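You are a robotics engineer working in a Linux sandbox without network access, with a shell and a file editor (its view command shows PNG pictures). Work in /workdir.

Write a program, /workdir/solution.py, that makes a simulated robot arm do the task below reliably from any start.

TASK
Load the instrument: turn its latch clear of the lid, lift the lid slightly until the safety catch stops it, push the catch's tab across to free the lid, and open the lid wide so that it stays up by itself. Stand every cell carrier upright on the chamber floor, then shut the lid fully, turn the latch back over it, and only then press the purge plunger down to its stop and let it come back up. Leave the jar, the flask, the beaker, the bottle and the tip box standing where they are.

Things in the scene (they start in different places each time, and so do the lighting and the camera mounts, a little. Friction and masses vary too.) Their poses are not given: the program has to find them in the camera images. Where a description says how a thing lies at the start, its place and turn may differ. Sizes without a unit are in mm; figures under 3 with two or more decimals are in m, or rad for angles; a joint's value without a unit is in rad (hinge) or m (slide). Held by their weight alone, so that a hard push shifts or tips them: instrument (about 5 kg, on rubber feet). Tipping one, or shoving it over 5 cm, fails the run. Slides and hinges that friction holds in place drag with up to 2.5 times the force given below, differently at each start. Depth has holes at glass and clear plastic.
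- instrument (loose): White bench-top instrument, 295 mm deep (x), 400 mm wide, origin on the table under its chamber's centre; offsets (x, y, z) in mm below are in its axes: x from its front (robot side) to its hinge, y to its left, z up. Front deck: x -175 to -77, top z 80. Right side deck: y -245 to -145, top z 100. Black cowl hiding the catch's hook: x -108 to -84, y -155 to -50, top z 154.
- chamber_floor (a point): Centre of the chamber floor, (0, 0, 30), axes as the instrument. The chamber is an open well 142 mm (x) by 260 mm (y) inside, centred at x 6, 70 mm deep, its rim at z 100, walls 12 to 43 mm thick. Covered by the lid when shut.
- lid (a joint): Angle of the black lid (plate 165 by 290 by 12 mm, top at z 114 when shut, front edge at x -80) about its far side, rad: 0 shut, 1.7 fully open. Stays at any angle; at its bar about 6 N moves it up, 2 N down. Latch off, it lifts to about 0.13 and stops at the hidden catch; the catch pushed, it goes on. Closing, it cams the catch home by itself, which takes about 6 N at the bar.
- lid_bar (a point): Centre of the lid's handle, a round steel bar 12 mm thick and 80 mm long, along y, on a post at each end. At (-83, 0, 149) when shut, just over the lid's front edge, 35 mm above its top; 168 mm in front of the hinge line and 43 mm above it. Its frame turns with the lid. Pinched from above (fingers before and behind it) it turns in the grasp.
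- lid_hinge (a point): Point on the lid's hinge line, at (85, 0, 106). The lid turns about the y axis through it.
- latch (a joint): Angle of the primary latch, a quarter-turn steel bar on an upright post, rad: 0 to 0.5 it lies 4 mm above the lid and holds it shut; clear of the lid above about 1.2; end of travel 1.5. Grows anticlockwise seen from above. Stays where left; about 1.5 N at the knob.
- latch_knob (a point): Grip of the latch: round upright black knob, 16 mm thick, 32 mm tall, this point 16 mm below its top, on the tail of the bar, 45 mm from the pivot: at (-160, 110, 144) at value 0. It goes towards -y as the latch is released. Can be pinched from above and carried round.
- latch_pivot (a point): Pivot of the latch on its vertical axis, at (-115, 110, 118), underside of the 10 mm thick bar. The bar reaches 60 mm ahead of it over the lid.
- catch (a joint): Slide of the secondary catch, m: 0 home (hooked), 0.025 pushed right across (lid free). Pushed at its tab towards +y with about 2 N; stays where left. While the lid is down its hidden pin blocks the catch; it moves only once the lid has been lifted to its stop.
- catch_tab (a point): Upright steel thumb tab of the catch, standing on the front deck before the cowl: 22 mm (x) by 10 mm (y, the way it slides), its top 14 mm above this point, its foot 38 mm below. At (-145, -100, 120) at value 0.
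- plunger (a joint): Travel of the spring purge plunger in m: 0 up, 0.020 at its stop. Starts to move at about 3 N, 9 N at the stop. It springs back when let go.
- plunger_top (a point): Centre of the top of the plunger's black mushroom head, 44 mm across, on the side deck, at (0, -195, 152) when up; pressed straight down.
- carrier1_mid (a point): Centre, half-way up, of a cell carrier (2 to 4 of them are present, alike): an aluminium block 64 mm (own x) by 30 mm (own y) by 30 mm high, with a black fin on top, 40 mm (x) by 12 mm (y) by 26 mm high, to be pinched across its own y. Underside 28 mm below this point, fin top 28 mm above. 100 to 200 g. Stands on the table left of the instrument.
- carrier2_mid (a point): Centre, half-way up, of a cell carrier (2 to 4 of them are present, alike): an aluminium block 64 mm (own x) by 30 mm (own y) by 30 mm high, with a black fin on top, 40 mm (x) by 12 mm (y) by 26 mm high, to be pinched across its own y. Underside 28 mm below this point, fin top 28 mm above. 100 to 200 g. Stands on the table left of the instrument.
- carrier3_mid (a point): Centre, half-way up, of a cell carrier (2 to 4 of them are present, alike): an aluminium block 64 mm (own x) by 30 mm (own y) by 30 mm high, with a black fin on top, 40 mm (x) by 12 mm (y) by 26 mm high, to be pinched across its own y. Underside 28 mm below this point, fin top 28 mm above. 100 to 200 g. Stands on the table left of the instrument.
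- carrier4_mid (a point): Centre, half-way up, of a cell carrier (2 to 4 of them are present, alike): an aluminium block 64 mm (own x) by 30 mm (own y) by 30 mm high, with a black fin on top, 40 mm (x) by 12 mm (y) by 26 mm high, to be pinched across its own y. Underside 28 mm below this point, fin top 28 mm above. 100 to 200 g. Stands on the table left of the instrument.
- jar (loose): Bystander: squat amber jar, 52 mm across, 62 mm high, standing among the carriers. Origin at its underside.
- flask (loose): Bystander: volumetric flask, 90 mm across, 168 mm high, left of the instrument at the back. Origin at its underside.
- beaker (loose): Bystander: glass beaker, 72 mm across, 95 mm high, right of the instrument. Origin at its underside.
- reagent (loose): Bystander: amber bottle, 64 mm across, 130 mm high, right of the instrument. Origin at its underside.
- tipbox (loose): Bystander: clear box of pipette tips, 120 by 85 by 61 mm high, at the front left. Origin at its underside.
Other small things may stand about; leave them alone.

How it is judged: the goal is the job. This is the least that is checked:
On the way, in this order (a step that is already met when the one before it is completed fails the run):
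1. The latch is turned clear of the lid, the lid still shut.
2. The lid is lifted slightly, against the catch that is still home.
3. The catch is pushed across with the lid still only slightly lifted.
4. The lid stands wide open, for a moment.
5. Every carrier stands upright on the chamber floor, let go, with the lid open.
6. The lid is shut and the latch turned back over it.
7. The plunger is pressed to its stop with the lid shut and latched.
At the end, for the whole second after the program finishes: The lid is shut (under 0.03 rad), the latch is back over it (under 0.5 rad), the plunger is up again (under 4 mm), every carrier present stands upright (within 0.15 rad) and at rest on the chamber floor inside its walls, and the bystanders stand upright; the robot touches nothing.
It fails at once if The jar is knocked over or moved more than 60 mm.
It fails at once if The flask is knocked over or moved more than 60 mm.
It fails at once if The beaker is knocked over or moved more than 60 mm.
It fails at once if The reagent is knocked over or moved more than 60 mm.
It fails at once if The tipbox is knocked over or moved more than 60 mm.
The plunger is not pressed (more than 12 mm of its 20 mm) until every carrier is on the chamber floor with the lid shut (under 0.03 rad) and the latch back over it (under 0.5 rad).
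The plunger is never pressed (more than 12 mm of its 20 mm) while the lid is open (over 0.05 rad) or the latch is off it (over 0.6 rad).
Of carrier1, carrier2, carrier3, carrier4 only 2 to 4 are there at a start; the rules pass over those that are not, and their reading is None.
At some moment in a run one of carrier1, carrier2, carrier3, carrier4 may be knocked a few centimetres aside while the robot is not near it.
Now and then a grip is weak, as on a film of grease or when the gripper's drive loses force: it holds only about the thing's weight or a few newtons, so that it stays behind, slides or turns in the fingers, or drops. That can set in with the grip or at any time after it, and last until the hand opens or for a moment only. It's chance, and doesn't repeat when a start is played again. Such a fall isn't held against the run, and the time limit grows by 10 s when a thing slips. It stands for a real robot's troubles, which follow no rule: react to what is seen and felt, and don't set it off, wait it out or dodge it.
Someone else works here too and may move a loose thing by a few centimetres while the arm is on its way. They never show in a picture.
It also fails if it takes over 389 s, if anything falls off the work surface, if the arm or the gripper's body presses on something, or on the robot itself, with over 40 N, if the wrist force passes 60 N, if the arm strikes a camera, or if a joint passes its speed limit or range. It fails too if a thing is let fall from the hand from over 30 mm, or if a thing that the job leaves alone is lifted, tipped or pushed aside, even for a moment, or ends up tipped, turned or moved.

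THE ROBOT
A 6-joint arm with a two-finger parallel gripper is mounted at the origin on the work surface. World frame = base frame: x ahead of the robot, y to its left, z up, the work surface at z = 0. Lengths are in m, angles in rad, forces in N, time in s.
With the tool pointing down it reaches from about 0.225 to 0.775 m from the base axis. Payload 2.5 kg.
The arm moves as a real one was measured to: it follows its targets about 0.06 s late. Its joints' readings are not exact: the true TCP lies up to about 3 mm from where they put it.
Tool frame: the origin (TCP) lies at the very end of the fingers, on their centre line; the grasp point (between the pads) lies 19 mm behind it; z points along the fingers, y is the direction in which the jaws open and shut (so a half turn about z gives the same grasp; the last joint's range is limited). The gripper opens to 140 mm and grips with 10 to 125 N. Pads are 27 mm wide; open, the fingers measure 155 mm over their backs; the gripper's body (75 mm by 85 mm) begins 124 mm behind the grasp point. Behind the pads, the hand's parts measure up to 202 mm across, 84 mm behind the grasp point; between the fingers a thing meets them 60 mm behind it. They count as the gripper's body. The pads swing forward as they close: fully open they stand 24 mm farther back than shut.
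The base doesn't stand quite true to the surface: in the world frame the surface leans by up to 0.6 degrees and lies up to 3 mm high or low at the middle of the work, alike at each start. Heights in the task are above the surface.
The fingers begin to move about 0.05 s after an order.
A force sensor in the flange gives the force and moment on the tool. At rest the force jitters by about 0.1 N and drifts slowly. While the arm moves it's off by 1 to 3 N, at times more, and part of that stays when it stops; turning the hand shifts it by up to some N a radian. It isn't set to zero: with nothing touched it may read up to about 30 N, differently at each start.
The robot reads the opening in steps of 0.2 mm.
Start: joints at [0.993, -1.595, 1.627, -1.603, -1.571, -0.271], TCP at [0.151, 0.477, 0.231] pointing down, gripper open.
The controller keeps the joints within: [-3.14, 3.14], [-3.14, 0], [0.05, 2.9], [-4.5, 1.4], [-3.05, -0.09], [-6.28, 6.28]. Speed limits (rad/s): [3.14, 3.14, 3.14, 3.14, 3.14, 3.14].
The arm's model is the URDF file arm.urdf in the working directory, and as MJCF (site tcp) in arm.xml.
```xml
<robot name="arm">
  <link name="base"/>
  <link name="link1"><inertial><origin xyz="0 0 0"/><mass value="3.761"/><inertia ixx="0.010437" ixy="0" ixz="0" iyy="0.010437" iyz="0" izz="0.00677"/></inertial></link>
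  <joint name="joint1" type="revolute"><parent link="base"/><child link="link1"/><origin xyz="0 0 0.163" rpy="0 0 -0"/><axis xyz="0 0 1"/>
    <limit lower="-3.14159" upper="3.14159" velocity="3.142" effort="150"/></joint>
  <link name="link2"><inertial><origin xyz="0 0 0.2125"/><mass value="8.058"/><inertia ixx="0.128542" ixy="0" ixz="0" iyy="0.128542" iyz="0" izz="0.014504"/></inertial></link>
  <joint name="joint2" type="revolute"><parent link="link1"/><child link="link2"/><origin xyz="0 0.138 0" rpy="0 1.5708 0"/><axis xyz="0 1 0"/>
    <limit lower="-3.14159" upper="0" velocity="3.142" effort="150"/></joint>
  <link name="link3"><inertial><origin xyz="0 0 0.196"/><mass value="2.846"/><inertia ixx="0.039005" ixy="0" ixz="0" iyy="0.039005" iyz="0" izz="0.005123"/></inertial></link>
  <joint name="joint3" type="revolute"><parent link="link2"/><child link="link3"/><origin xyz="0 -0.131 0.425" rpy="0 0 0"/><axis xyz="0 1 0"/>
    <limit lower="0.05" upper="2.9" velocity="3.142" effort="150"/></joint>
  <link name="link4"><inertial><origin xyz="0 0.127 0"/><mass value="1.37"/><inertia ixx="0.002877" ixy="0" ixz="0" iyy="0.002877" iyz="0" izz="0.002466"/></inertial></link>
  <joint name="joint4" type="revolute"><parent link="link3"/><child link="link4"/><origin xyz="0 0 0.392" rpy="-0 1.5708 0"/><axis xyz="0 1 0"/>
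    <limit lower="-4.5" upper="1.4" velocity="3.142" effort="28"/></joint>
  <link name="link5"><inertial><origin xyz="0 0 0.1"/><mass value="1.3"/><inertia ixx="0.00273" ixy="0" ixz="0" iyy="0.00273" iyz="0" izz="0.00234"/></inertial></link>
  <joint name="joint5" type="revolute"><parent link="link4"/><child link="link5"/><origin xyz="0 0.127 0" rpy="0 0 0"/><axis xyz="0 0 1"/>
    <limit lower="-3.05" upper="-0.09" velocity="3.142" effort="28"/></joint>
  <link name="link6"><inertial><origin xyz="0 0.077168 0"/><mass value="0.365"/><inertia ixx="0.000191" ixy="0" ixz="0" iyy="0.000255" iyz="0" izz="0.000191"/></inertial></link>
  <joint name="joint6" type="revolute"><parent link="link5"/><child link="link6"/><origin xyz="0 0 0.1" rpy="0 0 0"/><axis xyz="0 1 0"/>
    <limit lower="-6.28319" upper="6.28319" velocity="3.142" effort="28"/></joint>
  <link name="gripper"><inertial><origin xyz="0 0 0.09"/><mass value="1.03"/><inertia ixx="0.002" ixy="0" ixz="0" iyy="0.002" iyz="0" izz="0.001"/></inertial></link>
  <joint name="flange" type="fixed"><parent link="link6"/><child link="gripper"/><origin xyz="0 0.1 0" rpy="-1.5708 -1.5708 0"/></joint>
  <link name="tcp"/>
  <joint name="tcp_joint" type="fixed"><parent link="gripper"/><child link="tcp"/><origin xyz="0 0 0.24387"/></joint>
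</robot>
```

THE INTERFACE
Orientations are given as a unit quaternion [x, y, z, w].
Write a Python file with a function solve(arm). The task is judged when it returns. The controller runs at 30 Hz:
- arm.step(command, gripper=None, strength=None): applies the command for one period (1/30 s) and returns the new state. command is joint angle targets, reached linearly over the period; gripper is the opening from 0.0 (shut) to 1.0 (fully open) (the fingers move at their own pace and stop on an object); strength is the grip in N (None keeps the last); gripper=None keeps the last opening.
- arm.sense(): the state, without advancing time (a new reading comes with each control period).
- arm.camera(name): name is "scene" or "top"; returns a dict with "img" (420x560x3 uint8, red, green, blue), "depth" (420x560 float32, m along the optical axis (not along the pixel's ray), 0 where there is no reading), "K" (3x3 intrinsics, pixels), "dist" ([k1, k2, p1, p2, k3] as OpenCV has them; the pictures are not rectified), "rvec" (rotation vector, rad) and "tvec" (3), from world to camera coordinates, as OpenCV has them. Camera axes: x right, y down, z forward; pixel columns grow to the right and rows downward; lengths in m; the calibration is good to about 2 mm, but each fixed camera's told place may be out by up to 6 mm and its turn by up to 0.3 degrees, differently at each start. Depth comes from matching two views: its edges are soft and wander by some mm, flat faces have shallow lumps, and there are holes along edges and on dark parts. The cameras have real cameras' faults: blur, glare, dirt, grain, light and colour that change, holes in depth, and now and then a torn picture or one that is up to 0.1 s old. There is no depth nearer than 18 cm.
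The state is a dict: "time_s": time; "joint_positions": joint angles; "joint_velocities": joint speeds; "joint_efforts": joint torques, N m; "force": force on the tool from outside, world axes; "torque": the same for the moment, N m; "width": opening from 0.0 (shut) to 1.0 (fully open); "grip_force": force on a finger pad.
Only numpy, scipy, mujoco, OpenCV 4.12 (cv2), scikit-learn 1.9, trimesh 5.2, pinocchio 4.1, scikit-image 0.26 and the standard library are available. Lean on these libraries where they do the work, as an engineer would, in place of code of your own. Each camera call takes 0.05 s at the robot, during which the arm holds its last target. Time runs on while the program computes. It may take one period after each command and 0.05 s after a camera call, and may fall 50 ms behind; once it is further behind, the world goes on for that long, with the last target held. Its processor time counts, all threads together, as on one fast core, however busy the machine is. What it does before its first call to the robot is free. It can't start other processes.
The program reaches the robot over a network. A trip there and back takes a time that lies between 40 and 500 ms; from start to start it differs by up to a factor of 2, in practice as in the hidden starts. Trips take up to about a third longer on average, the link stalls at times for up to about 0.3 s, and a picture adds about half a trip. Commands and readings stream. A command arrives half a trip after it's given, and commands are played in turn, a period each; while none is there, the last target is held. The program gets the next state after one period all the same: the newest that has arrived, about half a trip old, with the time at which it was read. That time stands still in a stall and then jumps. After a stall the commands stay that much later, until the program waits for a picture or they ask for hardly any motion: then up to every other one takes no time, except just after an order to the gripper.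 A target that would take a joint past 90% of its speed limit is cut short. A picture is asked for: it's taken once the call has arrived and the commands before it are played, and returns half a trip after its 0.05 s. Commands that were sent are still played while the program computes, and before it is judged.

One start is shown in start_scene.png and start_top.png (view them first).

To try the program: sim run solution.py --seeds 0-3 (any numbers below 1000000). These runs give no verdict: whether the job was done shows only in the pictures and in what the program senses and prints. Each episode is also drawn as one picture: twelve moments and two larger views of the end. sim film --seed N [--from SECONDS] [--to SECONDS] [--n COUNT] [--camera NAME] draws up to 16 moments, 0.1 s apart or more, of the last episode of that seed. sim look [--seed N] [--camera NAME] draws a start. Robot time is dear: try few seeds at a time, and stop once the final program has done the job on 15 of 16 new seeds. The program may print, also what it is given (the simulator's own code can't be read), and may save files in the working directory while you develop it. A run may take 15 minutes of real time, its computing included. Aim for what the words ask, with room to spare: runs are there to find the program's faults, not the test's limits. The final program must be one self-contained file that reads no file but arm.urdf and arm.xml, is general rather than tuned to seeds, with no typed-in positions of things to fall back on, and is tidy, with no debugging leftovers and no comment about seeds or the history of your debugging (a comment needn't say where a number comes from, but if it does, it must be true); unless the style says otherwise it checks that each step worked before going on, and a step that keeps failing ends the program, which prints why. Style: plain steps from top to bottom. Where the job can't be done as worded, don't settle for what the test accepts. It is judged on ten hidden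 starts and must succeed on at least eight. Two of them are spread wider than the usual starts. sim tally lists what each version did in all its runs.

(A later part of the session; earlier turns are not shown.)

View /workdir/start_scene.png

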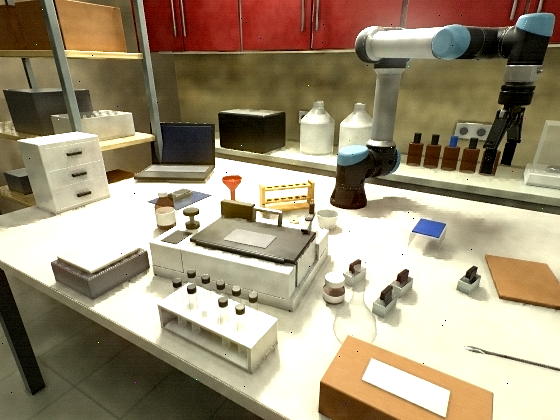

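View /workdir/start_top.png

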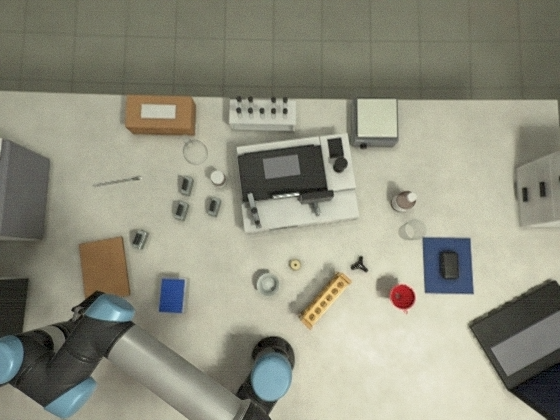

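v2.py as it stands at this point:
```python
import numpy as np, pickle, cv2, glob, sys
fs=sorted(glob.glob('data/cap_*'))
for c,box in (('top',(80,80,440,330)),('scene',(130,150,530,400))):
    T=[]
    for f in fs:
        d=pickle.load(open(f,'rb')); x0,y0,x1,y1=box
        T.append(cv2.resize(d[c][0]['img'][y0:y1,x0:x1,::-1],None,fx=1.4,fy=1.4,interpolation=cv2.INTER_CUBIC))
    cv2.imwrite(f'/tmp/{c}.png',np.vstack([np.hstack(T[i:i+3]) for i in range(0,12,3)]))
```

```bash
cd /workdir; cat > solution.py <<'E'
"""Load the instrument: unlatch and open the lid, stand the carriers inside, shut, latch, purge.

Lengths are in mm, angles in rad, forces in N. Unless a name says "world", poses are in the
instrument's frame, which the cameras find and a few light touches then make exact.
"""
from itertools import product
from types import SimpleNamespace

import cv2
import mujoco
import numpy as np
from scipy import ndimage
from scipy.cluster.vq import kmeans
from scipy.optimize import least_squares
from scipy.spatial import cKDTree
from scipy.spatial.transform import Rotation

RATE = 30               # commands a second
FULL_GAP = 140
TRAVEL_Z = 230          # fingertips at this height clear everything but the open lid
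UP = np.array([0.0, 0.0, 1.0])

HINGE = np.array([85.0, 0, 106])
BAR = np.array([-83.0, 0, 149])
PIVOT = np.array([-115.0, 110, 0])
KNOB = np.array([-160.0, 110, 144])
PLUNGER = np.array([0.0, -195, 152])
DECK_Z, FLOOR_Z, RIM_Z = 80, 30, 100
LID_STOP, LID_OPEN, LATCH_END, CATCH_END, PLUNGER_END = 0.13, 1.7, 1.5, 25, 20


class Setback(Exception):
    """An action went wrong; its step may look again and retry."""


class GiveUp(Exception):
    """A step cannot be done; the program ends."""


# ---------------------------------------------------------------- geometry

def rot(axis, angle):
    return cv2.Rodrigues(np.eye(3)["xyz".index(axis)] * float(angle))[0]


def pose(R=np.eye(3), p=(0, 0, 0)):
    T = np.eye(4)
    T[:3, :3], T[:3, 3] = R, p
    return T


def planar(x, y, yaw):
    return pose(rot("z", yaw), (x, y, 0))


def about(point, R):
    return pose(R, point - R @ point)


def apply(T, points):
    return np.asarray(points) @ T[:3, :3].T + T[:3, 3]


def at_height(T, z):
    return pose(T[:3, :3], (T[0, 3], T[1, 3], z))


def shifted(T, offset):
    return pose(p=offset) @ T


def downward(point, heading):
    """Tool pointing down at a point, its jaws opening along the heading."""
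    return pose(rot("z", heading) @ [[0, 1, 0], [1, 0, 0], [0, 0, -1]], point)


def half_turned(T):
    return T @ pose(rot("z", np.pi))


# Shapes are lists of boxes: (pose, [low corner, high corner]).

def boxes(T, *spans):
    return [(T, np.reshape(span, (3, 2)).T.astype(float)) for span in spans]


def body_shape(T=np.eye(4)):
    return boxes(T, (-175, 120, -245, 155, 0, 30), (-175, -77, -245, 155, 30, 80),
                 (-77, 120, -245, -130, 30, 100), (-77, 120, 130, 145, 30, 100),
                 (-77, -65, -130, 130, 30, 100), (77, 120, -130, 130, 30, 100),
                 (-108, -84, -155, -50, 80, 154))


def lid_shape(angle, T=np.eye(4)):
    return boxes(T @ about(HINGE, rot("y", angle)),
                 (-80, 85, -145, 145, 102, 114), (-89, -77, -44, 44, 143, 155))


def latch_shape(angle):
    return boxes(about(PIVOT, rot("z", angle)), (-168, -55, 101, 119, 118, 128),
                 (-167, -153, 103, 117, 128, 160), (-125, -105, 100, 120, 80, 118))


def tab_shape(slide):
    return boxes(pose(p=(0, slide, 0)), (-156, -134, -105, -95, 80, 134))


def plunger_shape(travel):
    return boxes(pose(p=(0, 0, -travel)), (-20, 20, -215, -175, 138, 152))


def carrier_shape(T):
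    """A carrier's origin is the centre of its block; its z runs towards the fin."""
    return boxes(T, (-32, 32, -15, 15, -15, 15), (-20, 20, -6, 6, 15, 41))


def hand_shape(T, gap):
    """Fingers, knuckles, body and wrist, with the jaws anywhere up to the gap."""
    h = gap / 2
    return boxes(T, (-14, 14, -h - 8, h + 8, -35, 0), (-14, 14, -h - 13, h + 13, -68, -35),
                 (-19, 19, -h - 33, h + 33, -110, -68),
                 (-19, 19, -max(h + 33, 58), max(h + 33, 58), -143, -110),
                 (-38, 38, -max(h + 28, 64), max(h + 28, 64), -244, -143),
                 (-65, 65, -65, 65, -410, -244))


def corners(shape):
    return np.vstack([apply(T, list(product(*span.T))) for T, span in shape])


def surface(shape, spacing=6):
    """Points spread over the faces of a shape."""
    points = []
    for T, span in shape:
        grid = np.meshgrid(*[np.linspace(a, b, int((b - a) / spacing) + 2) for a, b in span.T])
        grid = np.reshape(grid, (3, -1)).T
        points.append(apply(T, grid[(grid == span[:, None]).any(axis=(0, 2))]))
    return np.vstack(points)


def distances(shape, points):
    """Signed distance of each point from a shape."""
    nearest = np.full(len(points), np.inf)
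    for T, span in shape:
        out = abs((points - T[:3, 3]) @ T[:3, :3] - span.mean(0)) - (span[1] - span[0]) / 2
        d = np.linalg.norm(np.maximum(out, 0), axis=1) + np.minimum(out.max(1), 0)
        nearest = np.minimum(nearest, d)
    return nearest


def clearance(shape, obstacles, enough):
    """Distance of a shape from the points of a k-d tree, capped at what is enough."""
    for T, span in shape:
        reach = np.linalg.norm(span[1] - span[0]) / 2 + max(enough, 0)
        near = obstacles.query_ball_point(apply(T, span.mean(0)), reach)
        if near:
            enough = min(enough, distances([(T, span)], obstacles.data[near]).min())
    return enough


def in_chamber(p):
    return (abs(p[..., 0] - 6) < 71) & (abs(p[..., 1]) < 130)


def on_instrument(p, margin=0):
    return (abs(p[..., 0] + 27.5) < 147.5 + margin) & (abs(p[..., 1] + 45) < 200 + margin)


def ground_under(p):
    if in_chamber(p):
        return FLOOR_Z
    if on_instrument(p):
        return DECK_Z if p[0] < -77 else RIM_Z
    return 0


# ---------------------------------------------------------------- seeing

def fit(residuals, start, steps):
    """Robust least squares; wide difference steps smooth over the pixel grid."""
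    steps = np.array(steps, float)

    def jacobian(x):
        return np.transpose([(residuals(x + d) - residuals(x - d)) / (2 * d.sum())
                             for d in np.diag(steps)])

    return least_squares(residuals, np.array(start, float), jacobian, x_scale=steps,
                         loss="cauchy", f_scale=8, max_nfev=12, ftol=1e-3).x


class Camera:
    """A depth camera, and the depth it would see if a given shape stood on the bench."""

    def __init__(self, arm, name):
        self.arm, self.name = arm, name
        shot = self.shoot(4)
        self.K, self.dist = shot["K"], shot["dist"]
        self.T = np.linalg.inv(pose(cv2.Rodrigues(shot["rvec"])[0], shot["tvec"] * 1000))
        rows, cols = self.depth.shape
        pixels = np.dstack(np.meshgrid(np.arange(cols), np.arange(rows))).astype(np.float32)
        xy = cv2.undistortPoints(pixels.reshape(-1, 1, 2), self.K, self.dist)
        self.rays = np.dstack([xy.reshape(rows, cols, 2), np.ones((rows, cols), np.float32)])

    def shoot(self, count):
        """Keep the median depth of some pictures, NaN where most have a hole."""
        shots = [self.arm.camera(self.name) for _ in range(count)]
        depths = np.sort([np.where(s["depth"] > 0, s["depth"], np.inf) for s in shots], axis=0)
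        valid = np.isfinite(depths).sum(0, keepdims=True)
        middle = np.concatenate([np.maximum(valid - 1, 0) // 2, valid // 2])
        median = np.take_along_axis(depths, middle, 0).mean(0)
        self.depth = np.where(2 * valid[0] >= count, 1000 * median, np.nan)
        return shots[-1]

    def points(self, window=np.s_[:, :]):
        return apply(self.T, self.rays[window] * self.depth[window][..., None])

    def window(self, points, pad=4):
        """The part of the picture that holds the points."""
        seen = apply(np.linalg.inv(self.T), points)
        uv = cv2.projectPoints(seen, np.zeros(3), np.zeros(3), self.K, self.dist)[0][:, 0]
        size = np.array(self.depth.shape[::-1])
        low = np.clip(uv.min(0) - pad, 0, size - 2).astype(int)
        high = np.clip(uv.max(0) + pad + 1, low + 2, size).astype(int)
        return np.s_[low[1]:high[1], low[0]:high[0]]

    def renderer(self, window, fixed=(), fine=1):
        """A function from a shape to its softened depth among the fixed shapes on the bench."""
        size = self.depth[window].shape
        rays = cv2.resize(self.rays[window], None, fx=fine, fy=fine).reshape(-1, 3).T.copy()

        def trace(shape, depth):
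            for T, span in shape:
                local = np.linalg.inv(T) @ self.T
                slope = 1 / (local[:3, :3].astype(np.float32) @ rays + 1e-12)
                a, b = (span - local[:3, 3]).astype(np.float32)[:, :, None] * slope
                enter, leave = np.minimum(a, b).max(0), np.maximum(a, b).min(0)
                depth = np.where(enter < leave, np.minimum(depth, enter), depth)
            return depth

        bench = -self.T[2, 3] / np.minimum(self.T[2, :3] @ rays, -1e-3)
        behind = trace(fixed, bench.astype(np.float32))

        def render(shape):
            depth = cv2.GaussianBlur(trace(shape, behind).reshape(fine * size[0], -1), None, fine)
            return cv2.resize(depth, size[::-1], interpolation=cv2.INTER_AREA)

        return render


def misfit(cameras, region, fixed=(), fine=1):
    """A function from a shape to measured minus expected depth, around the region's points."""
    views = []
    for camera in cameras:
        window = camera.window(region)
        valid = np.isfinite(camera.depth[window])
        views.append((camera.renderer(window, fixed, fine), valid, camera.depth[window][valid]))
    return lambda shape: np.concatenate(
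        [depth - render(shape)[valid] for render, valid, depth in views])


def cost(residuals):
    return np.log1p((residuals / 8) ** 2).sum()


def find_bench(camera):
    """The bench plane as the camera has it in the world."""
    p = camera.points(np.s_[::2, ::2]).reshape(-1, 3)
    p = p[(abs(p[:, 2]) < 25) & (p[:, 0] > 0) & (np.hypot(p[:, 0], p[:, 1]) < 850)]
    A, keep = np.c_[p[:, :2], np.ones(len(p))], np.ones(len(p), bool)
    for tolerance in (10, 6, 4, 4):
        plane = np.linalg.lstsq(A[keep], p[keep, 2], rcond=None)[0]
        keep = abs(p[:, 2] - A @ plane) < tolerance
    return pose(rot("x", plane[1]) @ rot("y", -plane[0]), (0, 0, plane[2]))


def find_footprint(camera):
    """Rough pose of the instrument: the raised patch whose outline has its size."""
    p = camera.points()
    raised = (p[..., 2] > 70) & (p[..., 2] < 170) & (np.hypot(p[..., 0], p[..., 1]) < 1000)
    labels, count = ndimage.label(ndimage.binary_opening(raised, iterations=3))
    outlines = [cv2.minAreaRect(p[labels == i + 1][:, :2].astype(np.float32))
                for i in range(count)]
    errors = [abs(np.sort(size) - (295, 400)).sum() for _, size, _ in outlines]
    if not errors or min(errors) > 120:
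        raise GiveUp("the instrument is not to be seen")
    (x, y), _, degrees = outlines[np.argmin(errors)]
    return planar(x, y, np.radians((degrees + 45) % 90 - 45)) @ planar(27.5, 45, 0)


def find_instrument(camera, lid):
    """Pose of the instrument, which stands near the origin of the camera's frame."""
    error = misfit([camera], corners(body_shape() + lid_shape(lid)) * 1.05)

    def residuals(x):
        return error(body_shape(planar(*x)) + lid_shape(lid, planar(*x)))

    return planar(*fit(residuals, (0, 0, 0), (2, 2, 0.01)))


def find_joint(cameras, shape, end, fixed, fine=2):
    """Value of a joint between 0 and its end: a coarse search, then a fit."""
    values = np.linspace(0, end, 16)
    error = misfit(cameras, np.vstack([corners(shape(v)) for v in values]), fixed, fine)
    best = min(values, key=lambda v: cost(error(shape(v))))
    return fit(lambda x: error(shape(x[0])), [best], [end / 60])[0]


# The ways a carrier can rest: its turn, the height of its block's centre, the yaws that differ.
RESTS = {"upright": (np.eye(3), 15, np.pi),
         "on its side": (rot("x", np.pi / 2), 15, 2 * np.pi),
         "on its end": (rot("y", np.pi / 2), 32, 2 * np.pi)}


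def resting(rest, x, y, yaw, ground):
    R, height, _ = RESTS[rest]
    return pose(rot("z", yaw) @ R, (x, y, ground + height))


def match_carrier(top, spot, fixed, rests):
    """The carrier pose near a spot that best explains the depth, and how far off it still is."""
    ground = ground_under(spot)
    region = corners(boxes(pose(p=(*spot[:2], ground)), (-45, 45, -45, 45, 0, 50)))
    error = misfit([top], region, fixed)
    matches = []
    for rest in rests:
        def residuals(x):
            return error(carrier_shape(resting(rest, *x, ground)))

        middle = (0, 0, 0 if rest == "upright" else 9)
        starts = [(*(spot - resting(rest, 0, 0, yaw, 0)[:3, :3] @ middle)[:2], yaw)
                  for yaw in np.arange(0, RESTS[rest][2], np.pi / 6)]
        x = fit(residuals, min(starts, key=lambda s: cost(residuals(s))), (3, 3, 0.12))
        left = residuals(x)
        covered = abs(left - error([])) > 0.3
        off = np.minimum(abs(left[covered]), 25).mean() if covered.sum() > 60 else np.inf
        matches.append((cost(left), off, rest, x))
    _, off, rest, x = min(matches, key=lambda m: m[0])
    return SimpleNamespace(rest=rest, x=x, ground=ground, off=off, T=resting(rest, *x, ground))


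def find_carriers(top, side, fixed, rests):
    """Carriers left of the instrument, on it or in it, the best matches first."""
    window = top.window(corners(boxes(np.eye(4), (-450, 220, -250, 750, 0, 100))))
    p = top.points(window)
    rise = top.renderer(window, fixed)([]) - top.depth[window]
    tall = ndimage.binary_opening(rise > 45, np.ones((10, 10)))
    area = ((p[..., 1] > 100) | on_instrument(p)) & (p[..., 2] < 170) & (abs(p[..., 0] + 115) < 335)
    raised = (rise > 14) & area & ~ndimage.binary_dilation(tall, iterations=2)
    labels, count = ndimage.label(ndimage.binary_opening(raised, np.ones((4, 4))))
    matches = []
    for blob in (p[labels == i + 1] for i in range(count)):
        if not 50 < len(blob) < 700:
            continue
        for parts in range(1, len(blob) // 90 + 2):
            found = [match_carrier(top, spot, fixed, rests)
                     for spot in kmeans(blob, parts, iter=3, seed=0)[0]]
            matches += found
            if max(m.off for m in found) < 4.5 and len(blob) < 200 * parts:
                break
    carriers = []
    for m in sorted(matches, key=lambda m: m.off):
        if m.off < 8 and all(np.linalg.norm((m.T - c.T)[:3, 3]) > 26 for c in carriers):
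            carriers.append(m)
    for c in carriers:
        others = [box for o in carriers if o is not c for box in carrier_shape(o.T)]
        cameras = [top] if c.ground else [top, side]
        error = misfit(cameras, corners(carrier_shape(c.T)), fixed + others, fine=2)
        c.x = fit(lambda x: error(carrier_shape(resting(c.rest, *x, c.ground))), c.x, (2, 2, 0.08))
        c.T = resting(c.rest, *c.x, c.ground)
        c.loaded = c.rest == "upright" and c.ground == FLOOR_Z
    return carriers


def find_clutter(top, carriers):
    """Points on the other things on the bench. A big hole in the depth counts as the flask."""
    window = top.window(corners(boxes(np.eye(4), (-550, 300, -100, 850, 0, 0))))
    p = top.points(window).reshape(-1, 3)
    p = p[(p[:, 2] > 10) & (p[:, 2] < 200) & ~on_instrument(p, 10)]
    p = p[distances([box for c in carriers for box in carrier_shape(c.T)], p) > 9]
    radius = ndimage.distance_transform_edt(np.isnan(top.depth[window]))
    labels, count = ndimage.label(radius > 8)
    glass = []
    for pixel in ndimage.maximum_position(radius, labels, range(1, count + 1)):
        ray = top.T[:3, :3] @ top.rays[window][pixel]
        x, y, _ = top.T[:3, 3] + ray * (45 - top.T[2, 3]) / ray[2]
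        for z, r in zip(range(15, 180, 12), (40, 46, 48, 48, 44, 36, 26) + (18,) * 7):
            turn = np.linspace(0, 2 * np.pi, 40)
            glass.append(np.c_[x + r * np.cos(turn), y + r * np.sin(turn), np.full(40, z)])
    return np.vstack([p] + glass)


# ---------------------------------------------------------------- moving

class Robot:
    """Tool motion in the instrument's frame, watched through the wrist's force sensor."""

    def __init__(self, arm, frame):
        self.arm, self.frame = arm, frame
        self.model = mujoco.MjModel.from_xml_path("arm.xml")
        self.data = mujoco.MjData(self.model)
        self.state = arm.sense()
        self.q = np.array(self.state["joint_positions"])
        self.q_start = self.q.copy()
        self.zero = np.array(self.state["force"])

    def world_pose(self, q):
        self.data.qpos[:] = q
        mujoco.mj_kinematics(self.model, self.data)
        return pose(self.data.site_xmat[0].reshape(3, 3), 1000 * self.data.site_xpos[0])

    def joints_for(self, T):
        """Joint angles for a tool pose, near the present ones; None if it is out of reach."""
        goal, q, J = self.frame @ T, self.q.copy(), np.zeros((6, 6))
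        low, high = self.model.jnt_range.T
        for _ in range(40):
            now = self.world_pose(q)
            error = np.r_[(goal - now)[:3, 3] / 1000,
                          cv2.Rodrigues(goal[:3, :3] @ now[:3, :3].T)[0].ravel()]
            if abs(error).max() < 1e-5:
                return q
            mujoco.mj_comPos(self.model, self.data)
            mujoco.mj_jacSite(self.model, self.data, J[:3], J[3:], 0)
            change = np.linalg.solve(J.T @ J + 1e-6 * np.eye(6), J.T @ error)
            q = np.clip(q + change / max(1, abs(change).max() / 0.4), low + 0.08, high - 0.08)
        return None

    def target(self):
        return np.linalg.inv(self.frame) @ self.world_pose(self.q)

    def position(self):
        """Where the newest reading puts the fingertips."""
        return (np.linalg.inv(self.frame) @ self.world_pose(self.state["joint_positions"]))[:3, 3]

    def force(self):
        return (self.state["force"] - self.zero) @ self.frame[:3, :3]

    def gap(self):
        return self.state["width"] * FULL_GAP

    def needs_half_turn(self, T):
        """Whether the same grasp half a turn round leaves the wrist nearer its start."""
        start = np.linalg.inv(self.frame) @ self.world_pose(self.q_start)
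        x, y = (self.frame @ T)[:2, 3]
        swing = np.arctan2(y, x) - np.arctan2(*self.world_pose(self.q_start)[1::-1, 3])
        return rot("z", swing) @ start[:3, 1] @ T[:3, 1] < 0

    def ticks(self, seconds):
        """Hold the target for a time, as the robot's own clock tells it, period by period."""
        self.state = self.arm.step(self.q)
        end = self.state["time_s"] + seconds
        while self.state["time_s"] < end:
            yield
            self.state = self.arm.step(self.q)

    def settle(self):
        for _ in self.ticks(0.7):
            if abs(self.state["joint_positions"] - self.q).max() < 3e-4:
                break

    def tare(self):
        self.settle()
        self.zero = np.mean([self.state["force"]] + [self.state["force"] for _ in self.ticks(0.15)],
                            axis=0)

    def set_gap(self, gap, strength=None):
        self.state = self.arm.step(self.q, gap / FULL_GAP, strength)

    def open_to(self, gap):
        self.set_gap(gap)
        for _ in self.ticks(1.5):
            if abs(self.gap() - gap) < 1:
                break

    def pinch(self, strength):
        """Close the jaws until they stop, and return the gap."""
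        before = self.gap()
        self.set_gap(0, strength)
        gap, since = before, self.state["time_s"]
        for _ in self.ticks(2):
            if abs(self.gap() - gap) > 0.5:
                gap, since = self.gap(), self.state["time_s"]
            elif gap < before - 1 and self.state["time_s"] > since + 0.25:
                break
        return self.gap()

    def send(self, T):
        """Command a nearby tool pose, over more than one period if a joint has far to go."""
        q = self.joints_for(T)
        if q is None:
            raise Setback("a pose is out of reach")
        periods = int(abs(q - self.q).max() * RATE / 2) + 1
        for self.q in np.linspace(self.q, q, periods + 1)[1:]:
            self.state = self.arm.step(self.q)

    def relax(self):
        """Stop pressing: command the place where the arm is."""
        self.send(pose(self.target()[:3, :3], self.position()))

    def follow(self, path, seconds, limit=20, holding=0):
        """Ease along path(0..1). Stop at too much force, or if a held thickness is lost."""
        for t in np.linspace(0, 1, int(max(seconds, 0.3) * RATE) + 1)[1:]:
            self.send(path(t * t * (3 - 2 * t)))
            if np.linalg.norm(self.force()) > limit:
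                force = self.force().round()
                self.relax()
                raise Setback(f"the hand met a force of {force} N")
            if self.gap() < holding / 2 - 1:
                raise Setback("the grip was lost")

    def line(self, T):
        """The straight path from the present target to a pose, its length and its turn."""
        start = self.target()
        turn = Rotation.from_matrix(T[:3, :3] @ start[:3, :3].T).as_rotvec()
        way = (T - start)[:3, 3]

        def path(u):
            return pose(cv2.Rodrigues(u * turn)[0] @ start[:3, :3], start[:3, 3] + u * way)

        return path, np.linalg.norm(way), np.linalg.norm(turn)

    def move(self, T, speed=300, **watch):
        path, length, turn = self.line(T)
        if length > 0.05 or turn > 1e-3:
            self.follow(path, max(length / speed, length ** 0.5 / 16, turn / 1.1), **watch)

    def creep(self, path, length, until, lead=1.3):
        """Feel along path(0..1) until the force against the motion is reached; say if it was.

        The target never leads the newest reading by more than the lead, which bounds the
        force however late that reading is.
        """
        u, moved = 0, self.state["time_s"]
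        while self.state["time_s"] < moved + 1.0:
            ahead = path(u + 0.1 / length)[:3, 3] - path(u)[:3, 3]
            ahead /= np.linalg.norm(ahead)
            if -self.force() @ ahead > until:
                return True
            spare = lead - (path(u)[:3, 3] - self.position()) @ ahead
            if spare > 0.03 and u < 1:
                u, moved = min(1, u + min(spare, lead / 6) / length), self.state["time_s"]
            self.send(path(u))
        return u < 1

    def feel(self, offset, until, lead=1.3):
        path, length, _ = self.line(shifted(self.target(), offset))
        return self.creep(path, length, until, lead)

    def centre(self, thickness):
        """Pinch a fixed part lightly and give way along the jaws; return where its middle is."""
        self.pinch(10)
        T, calm = self.target(), 0
        axis = T[:3, 1]
        for _ in range(5 * RATE):
            push = self.force() @ axis
            T = shifted(T, 0.25 * axis * ((self.position() - T[:3, 3]) @ axis + push / 6))
            self.send(T)
            calm = calm + 1 if abs(push) < 1.2 else 0
            if calm > 10 and abs(self.gap() - thickness) < 4:
                return self.position()
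        raise Setback(f"a part {thickness} mm thick was not felt (gap {self.gap():.1f} mm)")

    def rise(self):
        T = self.target()
        if T[2, 3] < TRAVEL_Z:
            self.move(at_height(T, TRAVEL_Z), limit=45)

    def travel(self, T):
        """Go up, across and down to a pose."""
        self.rise()
        self.move(at_height(T, max(T[2, 3], TRAVEL_Z)), speed=380)
        self.move(T)

    def park(self):
        """Go back to the start, where the arm hides nothing from the cameras."""
        start = np.linalg.inv(self.frame) @ self.world_pose(self.q_start)
        self.rise()
        self.move(at_height(start, max(TRAVEL_Z, self.target()[2, 3])), speed=380)
        self.tare()


# ---------------------------------------------------------------- the work place

class Bench:
    """The robot, the cameras, and what they last saw."""

    def __init__(self, arm):
        self.top, self.side = self.cameras = Camera(arm, "top"), Camera(arm, "scene")
        planes = [find_bench(camera) for camera in self.cameras]
        for camera, plane in zip(self.cameras, planes):
            camera.T = np.linalg.inv(plane) @ camera.T
        rough, frames = find_footprint(self.top), []
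        for camera, plane in zip(self.cameras, planes):
            camera.T = np.linalg.inv(rough) @ camera.T
            exact = find_instrument(camera, 0)
            camera.T = np.linalg.inv(exact) @ camera.T
            frames.append(plane @ rough @ exact)
        frames = np.array(frames)
        self.robot = Robot(arm, pose(Rotation.from_matrix(frames[:, :3, :3]).mean().as_matrix(),
                                     frames[:, :3, 3].mean(0)))
        self.carrier_count = None
        self.lid = 0
        self.measure()

    def track_instrument(self, camera):
        """Let the frame follow the instrument if it has been moved; say if it has."""
        shift = find_instrument(camera, self.lid)
        if np.linalg.norm(apply(shift, corners(body_shape())) - corners(body_shape()), axis=1).max() < 6:
            return False
        print(f"  the instrument has moved by {shift[:2, 3].round()} mm")
        self.robot.frame = self.robot.frame @ shift
        for each in self.cameras:
            each.T = np.linalg.inv(shift) @ each.T
        return True

    def measure(self):
        self.lid = find_joint(self.cameras, lid_shape, LID_OPEN, body_shape(), fine=1)
        if self.track_instrument(self.top):
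            self.lid = find_joint(self.cameras, lid_shape, LID_OPEN, body_shape(), fine=1)
        fixed = body_shape() + lid_shape(self.lid)
        self.latch = find_joint([self.top], latch_shape, LATCH_END, fixed)
        self.catch = find_joint([self.top], tab_shape, CATCH_END, fixed)
        self.plunger = find_joint([self.top], plunger_shape, PLUNGER_END, fixed)
        self.instrument = (fixed + latch_shape(self.latch) + tab_shape(self.catch)
                           + plunger_shape(self.plunger))
        self.carriers = []
        if self.carrier_count is None:
            self.carriers = find_carriers(self.top, self.side, self.instrument, ["upright"])[:4]
        elif self.lid > 1.3:
            self.carriers = find_carriers(self.top, self.side, self.instrument, RESTS)
            del self.carriers[self.carrier_count:]

    def look(self):
        self.robot.park()
        self.top.shoot(3)
        self.side.shoot(2)
        self.measure()

    def loaded(self):
        return sum(c.loaded for c in self.carriers)

    def report(self):
        text = (f"lid {self.lid:.3f}, latch {self.latch:.2f}, catch {self.catch:.0f} mm, "
                f"plunger {self.plunger:.0f} mm")
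        for c in self.carriers:
            text += f"; carrier {c.rest} at {c.T[:3, 3].round()}"
        return text

    def reach(self, T, gap, back=45):
        """Bring the open jaws to a pose at the instrument, checking on the way that it stands."""
        robot = self.robot
        robot.set_gap(gap, 10)
        robot.travel(T @ pose(p=(0, 0, -back)))
        self.side.shoot(1)
        if self.track_instrument(self.side):
            raise Setback("the instrument was moved")
        robot.tare()
        robot.move(T, speed=50, limit=10)

    def leave(self, gap, back=45):
        """Let go and draw the fingers straight back."""
        self.robot.open_to(gap)
        self.robot.move(self.robot.target() @ pose(p=(0, 0, -back)), speed=80, limit=45)

    def disturbed(self, point):
        """Compare the side view around a point with the last look: (changed, well seen)."""
        window = self.side.window(corners(boxes(pose(p=point), (-60, 60, -60, 60, -20, 50))))
        before, depth = self.side.points(window), self.side.depth[window]
        self.side.shoot(2)
        now = self.side.points(window)

        def near(p, radius):
            return (np.linalg.norm((p - point)[..., :2], axis=2) < radius) & (p[..., 2] > 8)

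        below_hand = now[..., 2] < point[2] + 70
        changed = (abs(self.side.depth[window] - depth) > 12) & below_hand
        changed = ndimage.binary_opening(changed & (near(before, 45) | near(now, 55)),
                                         np.ones((3, 3)))
        return changed.sum() > 20, (near(before, 36) & near(now, 36)).sum() > 120


# ---------------------------------------------------------------- actions at the instrument

def handy(robot, T):
    return half_turned(T) if robot.needs_half_turn(T) else T


def touch_up_frame(bench):
    """Correct the cameras' frame by touch: z on the front deck, x at the bar, y at the cowl."""
    robot = bench.robot

    def correct(axis, felt, known):
        if abs(felt - known) > 15:
            raise Setback("touch and sight disagree")
        robot.frame = robot.frame @ pose(p=np.eye(3)[axis] * (felt - known))
        print(f"  {'xyz'[axis]} corrected by {felt - known:.1f} mm")

    bench.reach(handy(robot, downward((-140, 10, DECK_Z + 11), np.pi / 2)), 0, back=80)
    robot.tare()
    if not robot.feel((0, 0, -24), until=5):
        raise Setback("the front deck was not felt")
    correct(2, robot.position()[2], DECK_Z)
    robot.relax()
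    bench.leave(0, back=100)

    bench.reach(handy(robot, downward(BAR - 15 * UP, 0)), 50)
    robot.tare()
    correct(0, robot.centre(12)[0], BAR[0])
    bench.leave(32)

    bench.reach(handy(robot, downward((-112, -102.5, 122), np.pi / 2)), 135)
    robot.tare()
    correct(1, robot.centre(105)[1], -102.5)
    bench.leave(125)
    bench.touched = True


def turn_latch(bench, goal):
    """Take the knob between the jaws, with a little play, and carry it round the pivot."""
    robot, start = bench.robot, np.clip(bench.latch, 0, LATCH_END)
    T = downward(KNOB - 7 * UP, np.pi / 2)
    if robot.needs_half_turn(about(PIVOT, rot("z", LATCH_END / 2)) @ T):
        T = half_turned(T)

    def at(angle):
        return about(PIVOT, rot("z", angle)) @ T

    bench.reach(at(start), 38)
    robot.open_to(18)
    robot.follow(lambda u: at(start + u * (goal - start)), 2 * abs(goal - start), limit=15)
    robot.settle()
    bench.leave(32)


def on_bar(robot, angle):
    """The hand on the lid's bar. It leans back as the lid opens, to keep within reach."""
    T = handy(robot, downward(BAR, 0))
    bar = apply(about(HINGE, rot("y", angle)), BAR)
    return pose(rot("y", -0.2 * angle) @ T[:3, :3], bar) @ pose(p=(0, 0, 17))


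def take_bar(bench, strength):
    angle = np.clip(bench.lid, 0, LID_OPEN)
    bench.reach(on_bar(bench.robot, angle), 34)
    if not 8 < bench.robot.pinch(strength) < 18:
        raise Setback("the bar is not in the grip")
    return angle


def swing_lid(robot, start, goal):
    robot.follow(lambda u: on_bar(robot, start + u * (goal - start)),
                 0.8 + 3 * abs(goal - start), limit=35, holding=12)


def creep_lid(robot, start, goal, until):
    length = abs(goal - start) * np.linalg.norm(BAR - HINGE)
    return robot.creep(lambda u: on_bar(robot, start + u * (goal - start)), length, until, lead=1.6)


def lift_lid_to_stop(bench):
    robot = bench.robot
    angle = take_bar(bench, 20)
    if angle < 0.07:
        swing_lid(robot, angle, 0.09)
        angle = 0.09
    bench.at_stop = creep_lid(robot, angle, LID_STOP + 0.06, until=18)
    robot.relax()
    bench.leave(32)


def push_catch(bench):
    """Push the tab across with the side of the shut fingers."""
    robot = bench.robot
    if not bench.at_stop:
        lift_lid_to_stop(bench)
    bench.at_stop = bench.across = False
    home = -105 - 7.5
    bench.reach(handy(robot, downward((-148, home - 9, 112), np.pi / 2)), 0, back=60)
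    stopped = robot.feel((0, 9 + CATCH_END + 8, 0), until=10, lead=3.5)
    slide = robot.position()[1] - home
    robot.move(shifted(robot.target(), (0, -10, 0)), speed=40, limit=45)
    bench.leave(0, back=60)
    if not stopped or slide < CATCH_END - 3:
        raise Setback(f"the catch's end was not felt (fingers at {slide:.0f} mm)")
    bench.across = True


def open_lid(bench):
    robot = bench.robot
    angle = take_bar(bench, 30)
    if angle < LID_STOP + 0.03:
        if creep_lid(robot, angle, LID_STOP + 0.05, until=22):
            robot.relax()
            raise Setback("the catch still holds the lid")
        angle = LID_STOP + 0.05
    swing_lid(robot, angle, LID_OPEN - 0.03)
    robot.settle()
    bench.lid = LID_OPEN - 0.03
    bench.leave(30)


def shut_lid(bench):
    robot = bench.robot
    angle = take_bar(bench, 30)
    if angle > LID_STOP + 0.03:
        swing_lid(robot, angle, LID_STOP + 0.03)
        angle = LID_STOP + 0.03
    creep_lid(robot, angle, -0.05, until=24)
    robot.relax()
    bench.leave(32)


def press_plunger(bench):
    robot = bench.robot
    bench.reach(handy(robot, downward(PLUNGER + 6 * UP, np.pi / 2)), 0)
    robot.tare()
    robot.move(shifted(robot.target(), (0, 0, -(6 + PLUNGER_END - 6))), speed=15)
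    stopped = robot.feel((0, 0, -12), until=15)
    travel = PLUNGER[2] - robot.position()[2]
    robot.move(at_height(robot.target(), PLUNGER[2] + 10), speed=25, limit=50)
    if not stopped or travel < PLUNGER_END - 3:
        raise Setback(f"the plunger's stop was not felt (travel {travel:.1f} mm)")
    print(f"  the plunger stopped after {travel:.1f} mm")
    bench.purged = True


# ---------------------------------------------------------------- carriers

def fin_grips():
    """Grips of an upright carrier, in its own frame, the plainest first."""
    for lean, gap in product((0, 0.25, -0.25, 0.45, -0.45), (36, 26)):
        T = pose(rot("y", lean), (0, 0, 20.5 + 13.5 * abs(np.sin(lean)))) @ downward((0, 0, 0), np.pi / 2)
        yield SimpleNamespace(T=T, gap=gap, thickness=12, release=26, strength=20)


def block_grips(carrier, leans):
    """Grips of a fallen carrier's block, leaning towards its fin so as to turn it upright."""
    up = carrier.T[2, :3]
    jaws = np.cross(up, UP)
    thickness = 64 if carrier.rest == "on its side" else 30
    for lean, play in product(leans, (24, 14)):
        forward = -(np.cos(lean) * up + np.sin(lean) * UP)
        T = pose(np.c_[np.cross(jaws, forward), jaws, forward], forward * thickness / 16)
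        yield SimpleNamespace(T=T, gap=thickness + play, thickness=thickness,
                              release=thickness + 14, strength=40)


def chamber_places():
    """Places on the floor, the far side first so that no carrier passes over another."""
    for yaws, xs in (((0, np.pi), (6,)), ((0, np.pi, np.pi / 2, -np.pi / 2), (-12, 6, 24))):
        for y, x, yaw in product(range(-84, 97, 12), xs, yaws):
            yield resting("upright", x, y, yaw, FLOOR_Z)


def bench_places(carrier, rest):
    """Places on the bench left of the instrument, the nearest first."""
    spots = sorted(product(range(-260, 21, 40), range(240, 441, 40)),
                   key=lambda s: np.linalg.norm(s - carrier.x[:2]))
    for (x, y), yaw in product(spots, np.arange(8) * np.pi / 4):
        yield resting(rest, x, y, yaw, 0)


def plan_transfer(bench, carrier, margin):
    """A grip, a place and a way there that keep a margin from everything else, or None."""
    robot = bench.robot
    others = [box for c in bench.carriers if c is not carrier for box in carrier_shape(c.T)]
    obstacles = cKDTree(np.vstack([bench.clutter, surface(bench.instrument + others)]))
    standing = obstacles.data[(obstacles.data[:, 2] > FLOOR_Z + 3) | ~on_instrument(obstacles.data, 1)]
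    standing = cKDTree(standing)

    def hand_fits(T, gap):
        return (clearance(hand_shape(T, gap), standing, margin) >= margin
                and robot.joints_for(handy(robot, T)) is not None
                and robot.joints_for(handy(robot, at_height(T, TRAVEL_Z))) is not None)

    def leaves_room(place):
        grip = next(block_grips(SimpleNamespace(T=place, rest=carrier.rest), [np.pi / 4]))
        return hand_fits(place @ grip.T, grip.gap + 10)

    if carrier.rest == "upright":
        options = [(fin_grips(), chamber_places, 10, None)]
    else:
        options = [(block_grips(carrier, (np.pi / 4, 0.6)),
                    lambda: bench_places(carrier, "upright"), 22, None),
                   (block_grips(carrier, (0, 0.25, -0.25)),
                    lambda: bench_places(carrier, carrier.rest), 22, leaves_room)]
    for grips, places, room, suitable in options:
        for grip in grips:
            if not hand_fits(carrier.T @ grip.T, grip.gap):
                continue
            for place in places():
                if (clearance(carrier_shape(place), standing, room + margin) >= room + margin
                        and hand_fits(place @ grip.T, grip.release)
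                        and (suitable is None or suitable(place))):
                    return grip, place, obstacles
    return None


def carry_route(robot, grip, pick, drop, obstacles):
    """Poses from above the pick to above the drop: low if that is free, over the left wall."""
    ends = pick[:3, 3], drop[:3, 3]
    heading = np.arctan2(drop[1, 1], drop[0, 1])
    if in_chamber(ends[0]) != in_chamber(ends[1]):
        outside = ends[0] if in_chamber(ends[1]) else ends[1]
        between = downward((0, np.clip(outside[1], 200, 230), 0), heading)
    else:
        between = downward((ends[0] + ends[1]) / 2, heading)
    hanging = 0 if grip.thickness == 12 else 10
    for z in (110 + hanging, 165 + hanging):
        way = np.vstack([np.linspace(ends[0], between[:3, 3], 15),
                         np.linspace(between[:3, 3], ends[1], 15)])
        way[:, 2] = z
        load = [box for p in way for box in boxes(pose(p=p), (-36, 36, -36, 36, -57, 60))]
        if clearance(load, obstacles, 3) >= 3:
            break
    else:
        z = TRAVEL_Z
    return [at_height(T, z) for T in (pick, between, drop)]


def move_a_carrier(bench):
    """Bring one carrier on: into the chamber if it stands, back on its feet if it has fallen."""
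    robot = bench.robot
    waiting = [c for c in bench.carriers if not c.loaded]
    if not waiting:
        raise Setback("a carrier is not to be seen")
    bench.clutter = find_clutter(bench.top, bench.carriers)
    waiting.sort(key=lambda c: (-c.ground, c.rest != "upright", np.linalg.norm(c.x[:2])))
    for margin, carrier in product((7, 3, 0), waiting):
        plan = plan_transfer(bench, carrier, margin)
        if plan:
            break
    else:
        raise Setback("there is no room to grip a carrier")
    grip, place, obstacles = plan
    pick, drop = handy(robot, carrier.T @ grip.T), place @ grip.T
    if not np.allclose(pick, carrier.T @ grip.T):
        drop = half_turned(drop)

    robot.set_gap(grip.gap, grip.strength)
    robot.travel(at_height(pick, max(carrier.ground + 110, 175 if carrier.ground else 0)))
    changed, well_seen = bench.disturbed(carrier.T[:3, 3]) if not carrier.ground else (False, False)
    if changed:
        raise Setback("something was moved while the arm was on its way")
    robot.tare()
    robot.move(at_height(pick, carrier.ground + 70), speed=80, limit=8)
    if well_seen:
        robot.move(pick, speed=25, limit=6)
    elif robot.feel(pick[:3, 3] - robot.target()[:3, 3], until=5, lead=1.8):
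        robot.relax()
        raise Setback("the fingers landed on something")
    robot.settle()
    if abs(robot.pinch(grip.strength) - grip.thickness) > 4:
        robot.open_to(grip.gap)
        raise Setback("the carrier is not in the grip")

    for T in carry_route(robot, grip, pick, drop, obstacles):
        robot.move(T, speed=130, holding=grip.thickness)
    robot.move(shifted(drop, 26 * UP), speed=100, holding=grip.thickness)
    robot.set_gap(0, 10)
    robot.tare()
    landed = robot.feel(-34 * UP, until=4, lead=2)
    print(f"  set down {robot.position()[2] - drop[2, 3]:.1f} mm above the expected height")
    robot.relax()
    robot.open_to(grip.release)
    if not landed:
        raise Setback("the ground was not felt")
    robot.move(shifted(robot.target(), 30 * UP), speed=60, limit=30)


# ---------------------------------------------------------------- the job

def step(bench, name, action, done, tries=4):
    """Act and look again until the step is seen to be done."""
    for _ in range(tries):
        try:
            action(bench)
        except Setback as setback:
            print(f"  setback: {setback}")
            back_out(bench)
        bench.look()
        print(f"{bench.robot.state['time_s']:5.1f} s  {name}: {bench.report()}")
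        if done():
            return
    raise GiveUp(f"could not {name} in {tries} tries")


def back_out(bench):
    robot = bench.robot
    robot.settle()
    if robot.gap() < 25:
        robot.open_to(28)
    robot.move(robot.target() @ pose(p=(0, 0, -35)), speed=60, limit=55)


def solve(arm):
    try:
        b = Bench(arm)
        b.touched = b.at_stop = b.across = b.purged = False
        print(f"start: {b.report()}")
        step(b, "find the instrument by touch", touch_up_frame,
             lambda: b.touched and len(b.carriers) >= 2)
        b.carrier_count = len(b.carriers)
        step(b, "release the latch", lambda b: turn_latch(b, LATCH_END - 0.02),
             lambda: b.latch > 1.33)
        step(b, "lift the lid to its stop", lift_lid_to_stop,
             lambda: b.at_stop and b.lid > LID_STOP - 0.03)
        step(b, "push the catch across", push_catch, lambda: b.across and b.catch > CATCH_END - 7)
        step(b, "open the lid", open_lid, lambda: b.lid > LID_OPEN - 0.12)
        step(b, "load the carriers", move_a_carrier, lambda: b.loaded() == b.carrier_count,
             tries=b.carrier_count + 8)
        step(b, "shut the lid", shut_lid, lambda: b.lid < 0.018)
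        step(b, "latch the lid", lambda b: turn_latch(b, 0.04),
             lambda: b.latch < 0.3 and b.lid < 0.018)
        step(b, "purge", press_plunger, lambda: b.purged and b.plunger < 6)
        print("done")
    except (GiveUp, Setback) as reason:
        print(f"stopped: {reason}")
E
cat > off.py <<'E'
import pickle,glob,time,numpy as np,sys
import solution as S
np.set_printoptions(suppress=True,precision=1,linewidth=200)
class Fake:
    def __init__(s,d): s.d=d; s.i=0
    def camera(s,n): s.i+=1; return s.d[n][s.i%len(s.d[n])]
    def sense(s): return s.d['s']
if __name__=='__main__':
  for f in sorted(glob.glob('data/cap_*')):
    t=time.process_time(); b=S.Bench(Fake(pickle.load(open(f,'rb')))); t1=time.process_time()
    print(b.report(),[round(c.off,1) for c in b.carriers],'%.2f'%(t1-t))
    cs=S.find_carriers(b.top,b.side,b.instrument,S.RESTS); print('   ',[(c.rest,round(c.off,1)) for c in cs],'%.2f'%(time.process_time()-t1))
    b.instrument=S.body_shape()+S.lid_shape(1.67)+S.latch_shape(1.48)+S.plunger_shape(0)
    t=time.process_time(); b.clutter=S.find_clutter(b.top,b.carriers)
    for c in b.carriers:
        for m in (7,3,0):
            p=S.plan_transfer(b,c,m)
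            if p: break
        r=S.carry_route(b.robot,p[0],c.T@p[0].T,p[1]@p[0].T,p[2])
        print('      ',m,p[0].gap,p[0].T[0,2].round(2),p[1][:3,3],r[0][2,3],end='')
    print('  %.2f'%(time.process_time()-t))
E
OMP_NUM_THREADS=1 python off.py
```

```text
lid -0.000, latch 0.12, catch -3 mm, plunger 3 mm; carrier upright at [-114.  400.   15.]; carrier upright at [-145.  313.   15.]; carrier upright at [-282.  241.   15.] [np.float32(3.2), np.float32(3.6), np.float32(3.7)] 1.36
    [('upright', np.float32(3.2)), ('upright', np.float32(3.6)), ('upright', np.float32(3.7))] 1.80
       7 36 0.0 [  6. -84.  45.] 165.0       7 36 0.0 [  6. -84.  45.] 165.0       7 36 0.0 [  6. -84.  45.] 165.0  0.12
lid -0.006, latch 0.18, catch -2 mm, plunger 4 mm; carrier upright at [-86. 231.  15.]; carrier upright at [-79. 314.  15.] [np.float32(2.3), np.float32(3.1)] 0.77
    [('upright', np.float32(2.3)), ('upright', np.float32(3.1)), ('on its end', np.float32(7.2))] 0.42
       7 36 0.0 [  6. -84.  45.] 165.0       7 36 0.0 [  6. -84.  45.] 165.0  0.08
lid 0.001, latch 0.14, catch -0 mm, plunger 2 mm; carrier upright at [-210.  278.   15.]; carrier upright at [-16. 349.  15.]; carrier upright at [-125.  213.   15.]; carrier upright at [-102.  471.   15.] [np.float32(2.4), np.float32(2.4), np.float32(2.6), np.float32(2.6)] 0.73
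    [('upright', np.float32(2.4)), ('upright', np.float32(2.4)), ('upright', np.float32(2.6)), ('upright', np.float32(2.6))] 0.36
       7 36 0.0 [  6. -84.  45.] 165.0       7 36 0.0 [  6. -84.  45.] 165.0       7 36 0.25 [  6. -84.  45.] 165.0       7 36 0.0 [  6. -84.  45.] 165.0  0.15
lid -0.000, latch 0.11, catch -0 mm, plunger 0 mm; carrier upright at [-105.  435.   15.]; carrier upright at [-239.  313.   15.] [np.float32(3.3), np.float32(3.3)] 1.04
    [('upright', np.float32(3.3)), ('upright', np.float32(3.3))] 1.39
       7 36 0.0 [  6. -84.  45.] 165.0       7 36 0.0 [  6. -84.  45.] 165.0  0.08
lid 0.000, latch 0.18, catch -0 mm, plunger 4 mm; carrier upright at [-243.  261.   15.]; carrier upright at [-58. 449.  15.] [np.float32(2.9), np.float32(2.9)] 0.97
    [('upright', np.float32(2.9)), ('upright', np.float32(2.9)), ('on its end', np.float32(7.2)), ('on its end', np.float32(7.6))] 1.30
       7 36 0.0 [  6. -84.  45.] 165.0       7 36 0.0 [  6. -84.  45.] 165.0  0.08
lid -0.002, latch 0.15, catch 2 mm, plunger 3 mm; carrier upright at [-80. 596.  15.]; carrier upright at [ 23. 284.  15.] [np.float32(3.2), np.float32(3.5)] 0.73
    [('upright', np.float32(3.2)), ('upright', np.float32(3.5))] 0.40
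       7 36 0.0 [  6. -84.  45.] 165.0       7 36 0.0 [  6. -84.  45.] 165.0  0.07
lid -0.003, latch 0.12, catch -0 mm, plunger 0 mm; carrier upright at [-23. 370.  15.]; carrier upright at [-251.  418.   15.]; carrier upright at [-110.  231.   15.] [np.float32(2.7), np.float32(3.5), np.float32(3.7)] 1.20
    [('upright', np.float32(2.7)), ('upright', np.float32(3.5)), ('upright', np.float32(3.7)), ('on its end', np.float32(7.3))] 1.74
       7 36 0.0 [  6. -84.  45.] 165.0       7 36 0.0 [  6. -84.  45.] 165.0       7 36 0.0 [  6. -84.  45.] 165.0  0.12
lid 0.001, latch 0.10, catch 2 mm, plunger -1 mm; carrier upright at [  9. 287.  15.]; carrier upright at [-94. 421.  15.]; carrier upright at [ 27. 361.  15.]; carrier upright at [-90. 307.  15.] [np.float32(2.4), np.float32(2.7), np.float32(2.9), np.float32(3.3)] 0.83
    [('upright', np.float32(2.4)), ('upright', np.float32(2.7)), ('upright', np.float32(2.9)), ('upright', np.float32(3.3))] 0.56
       7 36 0.0 [  6. -84.  45.] 165.0       7 36 0.0 [  6. -84.  45.] 165.0       7 36 0.0 [  6. -84.  45.] 165.0       7 36 0.0 [  6. -84.  45.] 165.0  0.14
lid 0.000, latch 0.24, catch -1 mm, plunger 2 mm; carrier upright at [-94. 469.  15.]; carrier upright at [-123.  341.   15.]; carrier upright at [ 22. 442.  15.]; carrier upright at [-248.  521.   15.] [np.float32(3.0), np.float32(3.1), np.float32(3.6), np.float32(3.8)] 0.95
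    [('upright', np.float32(3.0)), ('upright', np.float32(3.1)), ('upright', np.float32(3.6)), ('upright', np.float32(3.8)), ('on its end', np.float32(7.2))] 0.88
       7 36 0.0 [  6. -84.  45.] 165.0       7 36 0.0 [  6. -84.  45.] 165.0       7 36 0.0 [  6. -84.  45.] 165.0       7 36 0.0 [  6. -84.  45.] 165.0  0.14
lid -0.000, latch 0.07, catch -1 mm, plunger 0 mm; carrier upright at [-222.  429.   15.]; carrier upright at [-63. 353.  15.]; carrier upright at [ 97. 374.  15.]; carrier upright at [-155.  333.   15.] [np.float32(2.6), np.float32(2.7), np.float32(2.7), np.float32(3.8)] 0.94
    [('upright', np.float32(2.6)), ('upright', np.float32(2.7)), ('upright', np.float32(2.7)), ('upright', np.float32(3.8))] 0.70
       7 36 0.0 [  6. -84.  45.] 165.0       7 36 0.0 [  6. -84.  45.] 165.0       7 36 0.0 [  6. -84.  45.] 165.0       7 36 0.0 [  6. -84.  45.] 165.0  0.14
lid 0.002, latch 0.13, catch -3 mm, plunger 2 mm; carrier upright at [-294.  521.   15.]; carrier upright at [-20. 403.  15.] [np.float32(2.3), np.float32(3.3)] 1.03
    [('upright', np.float32(2.3)), ('upright', np.float32(3.3))] 1.39
       7 36 0.0 [  6. -84.  45.] 230.0       7 36 0.0 [  6. -84.  45.] 230.0  0.08
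lid -0.002, latch 0.24, catch -1 mm, plunger 3 mm; carrier upright at [-231.  564.   15.]; carrier upright at [-187.  393.   15.]; carrier upright at [-181.  286.   15.]; carrier upright at [-56. 313.  15.] [np.float32(2.7), np.float32(3.2), np.float32(3.4), np.float32(4.5)] 1.18
    [('upright', np.float32(2.7)), ('upright', np.float32(3.2)), ('upright', np.float32(3.4)), ('upright', np.float32(4.5)), ('on its end', np.float32(6.9))] 1.97
       7 36 0.0 [  6. -84.  45.] 165.0       7 36 0.0 [  6. -84.  45.] 165.0       7 36 0.0 [  6. -84.  45.] 165.0       7 36 0.0 [  6. -84.  45.] 165.0  0.14
```

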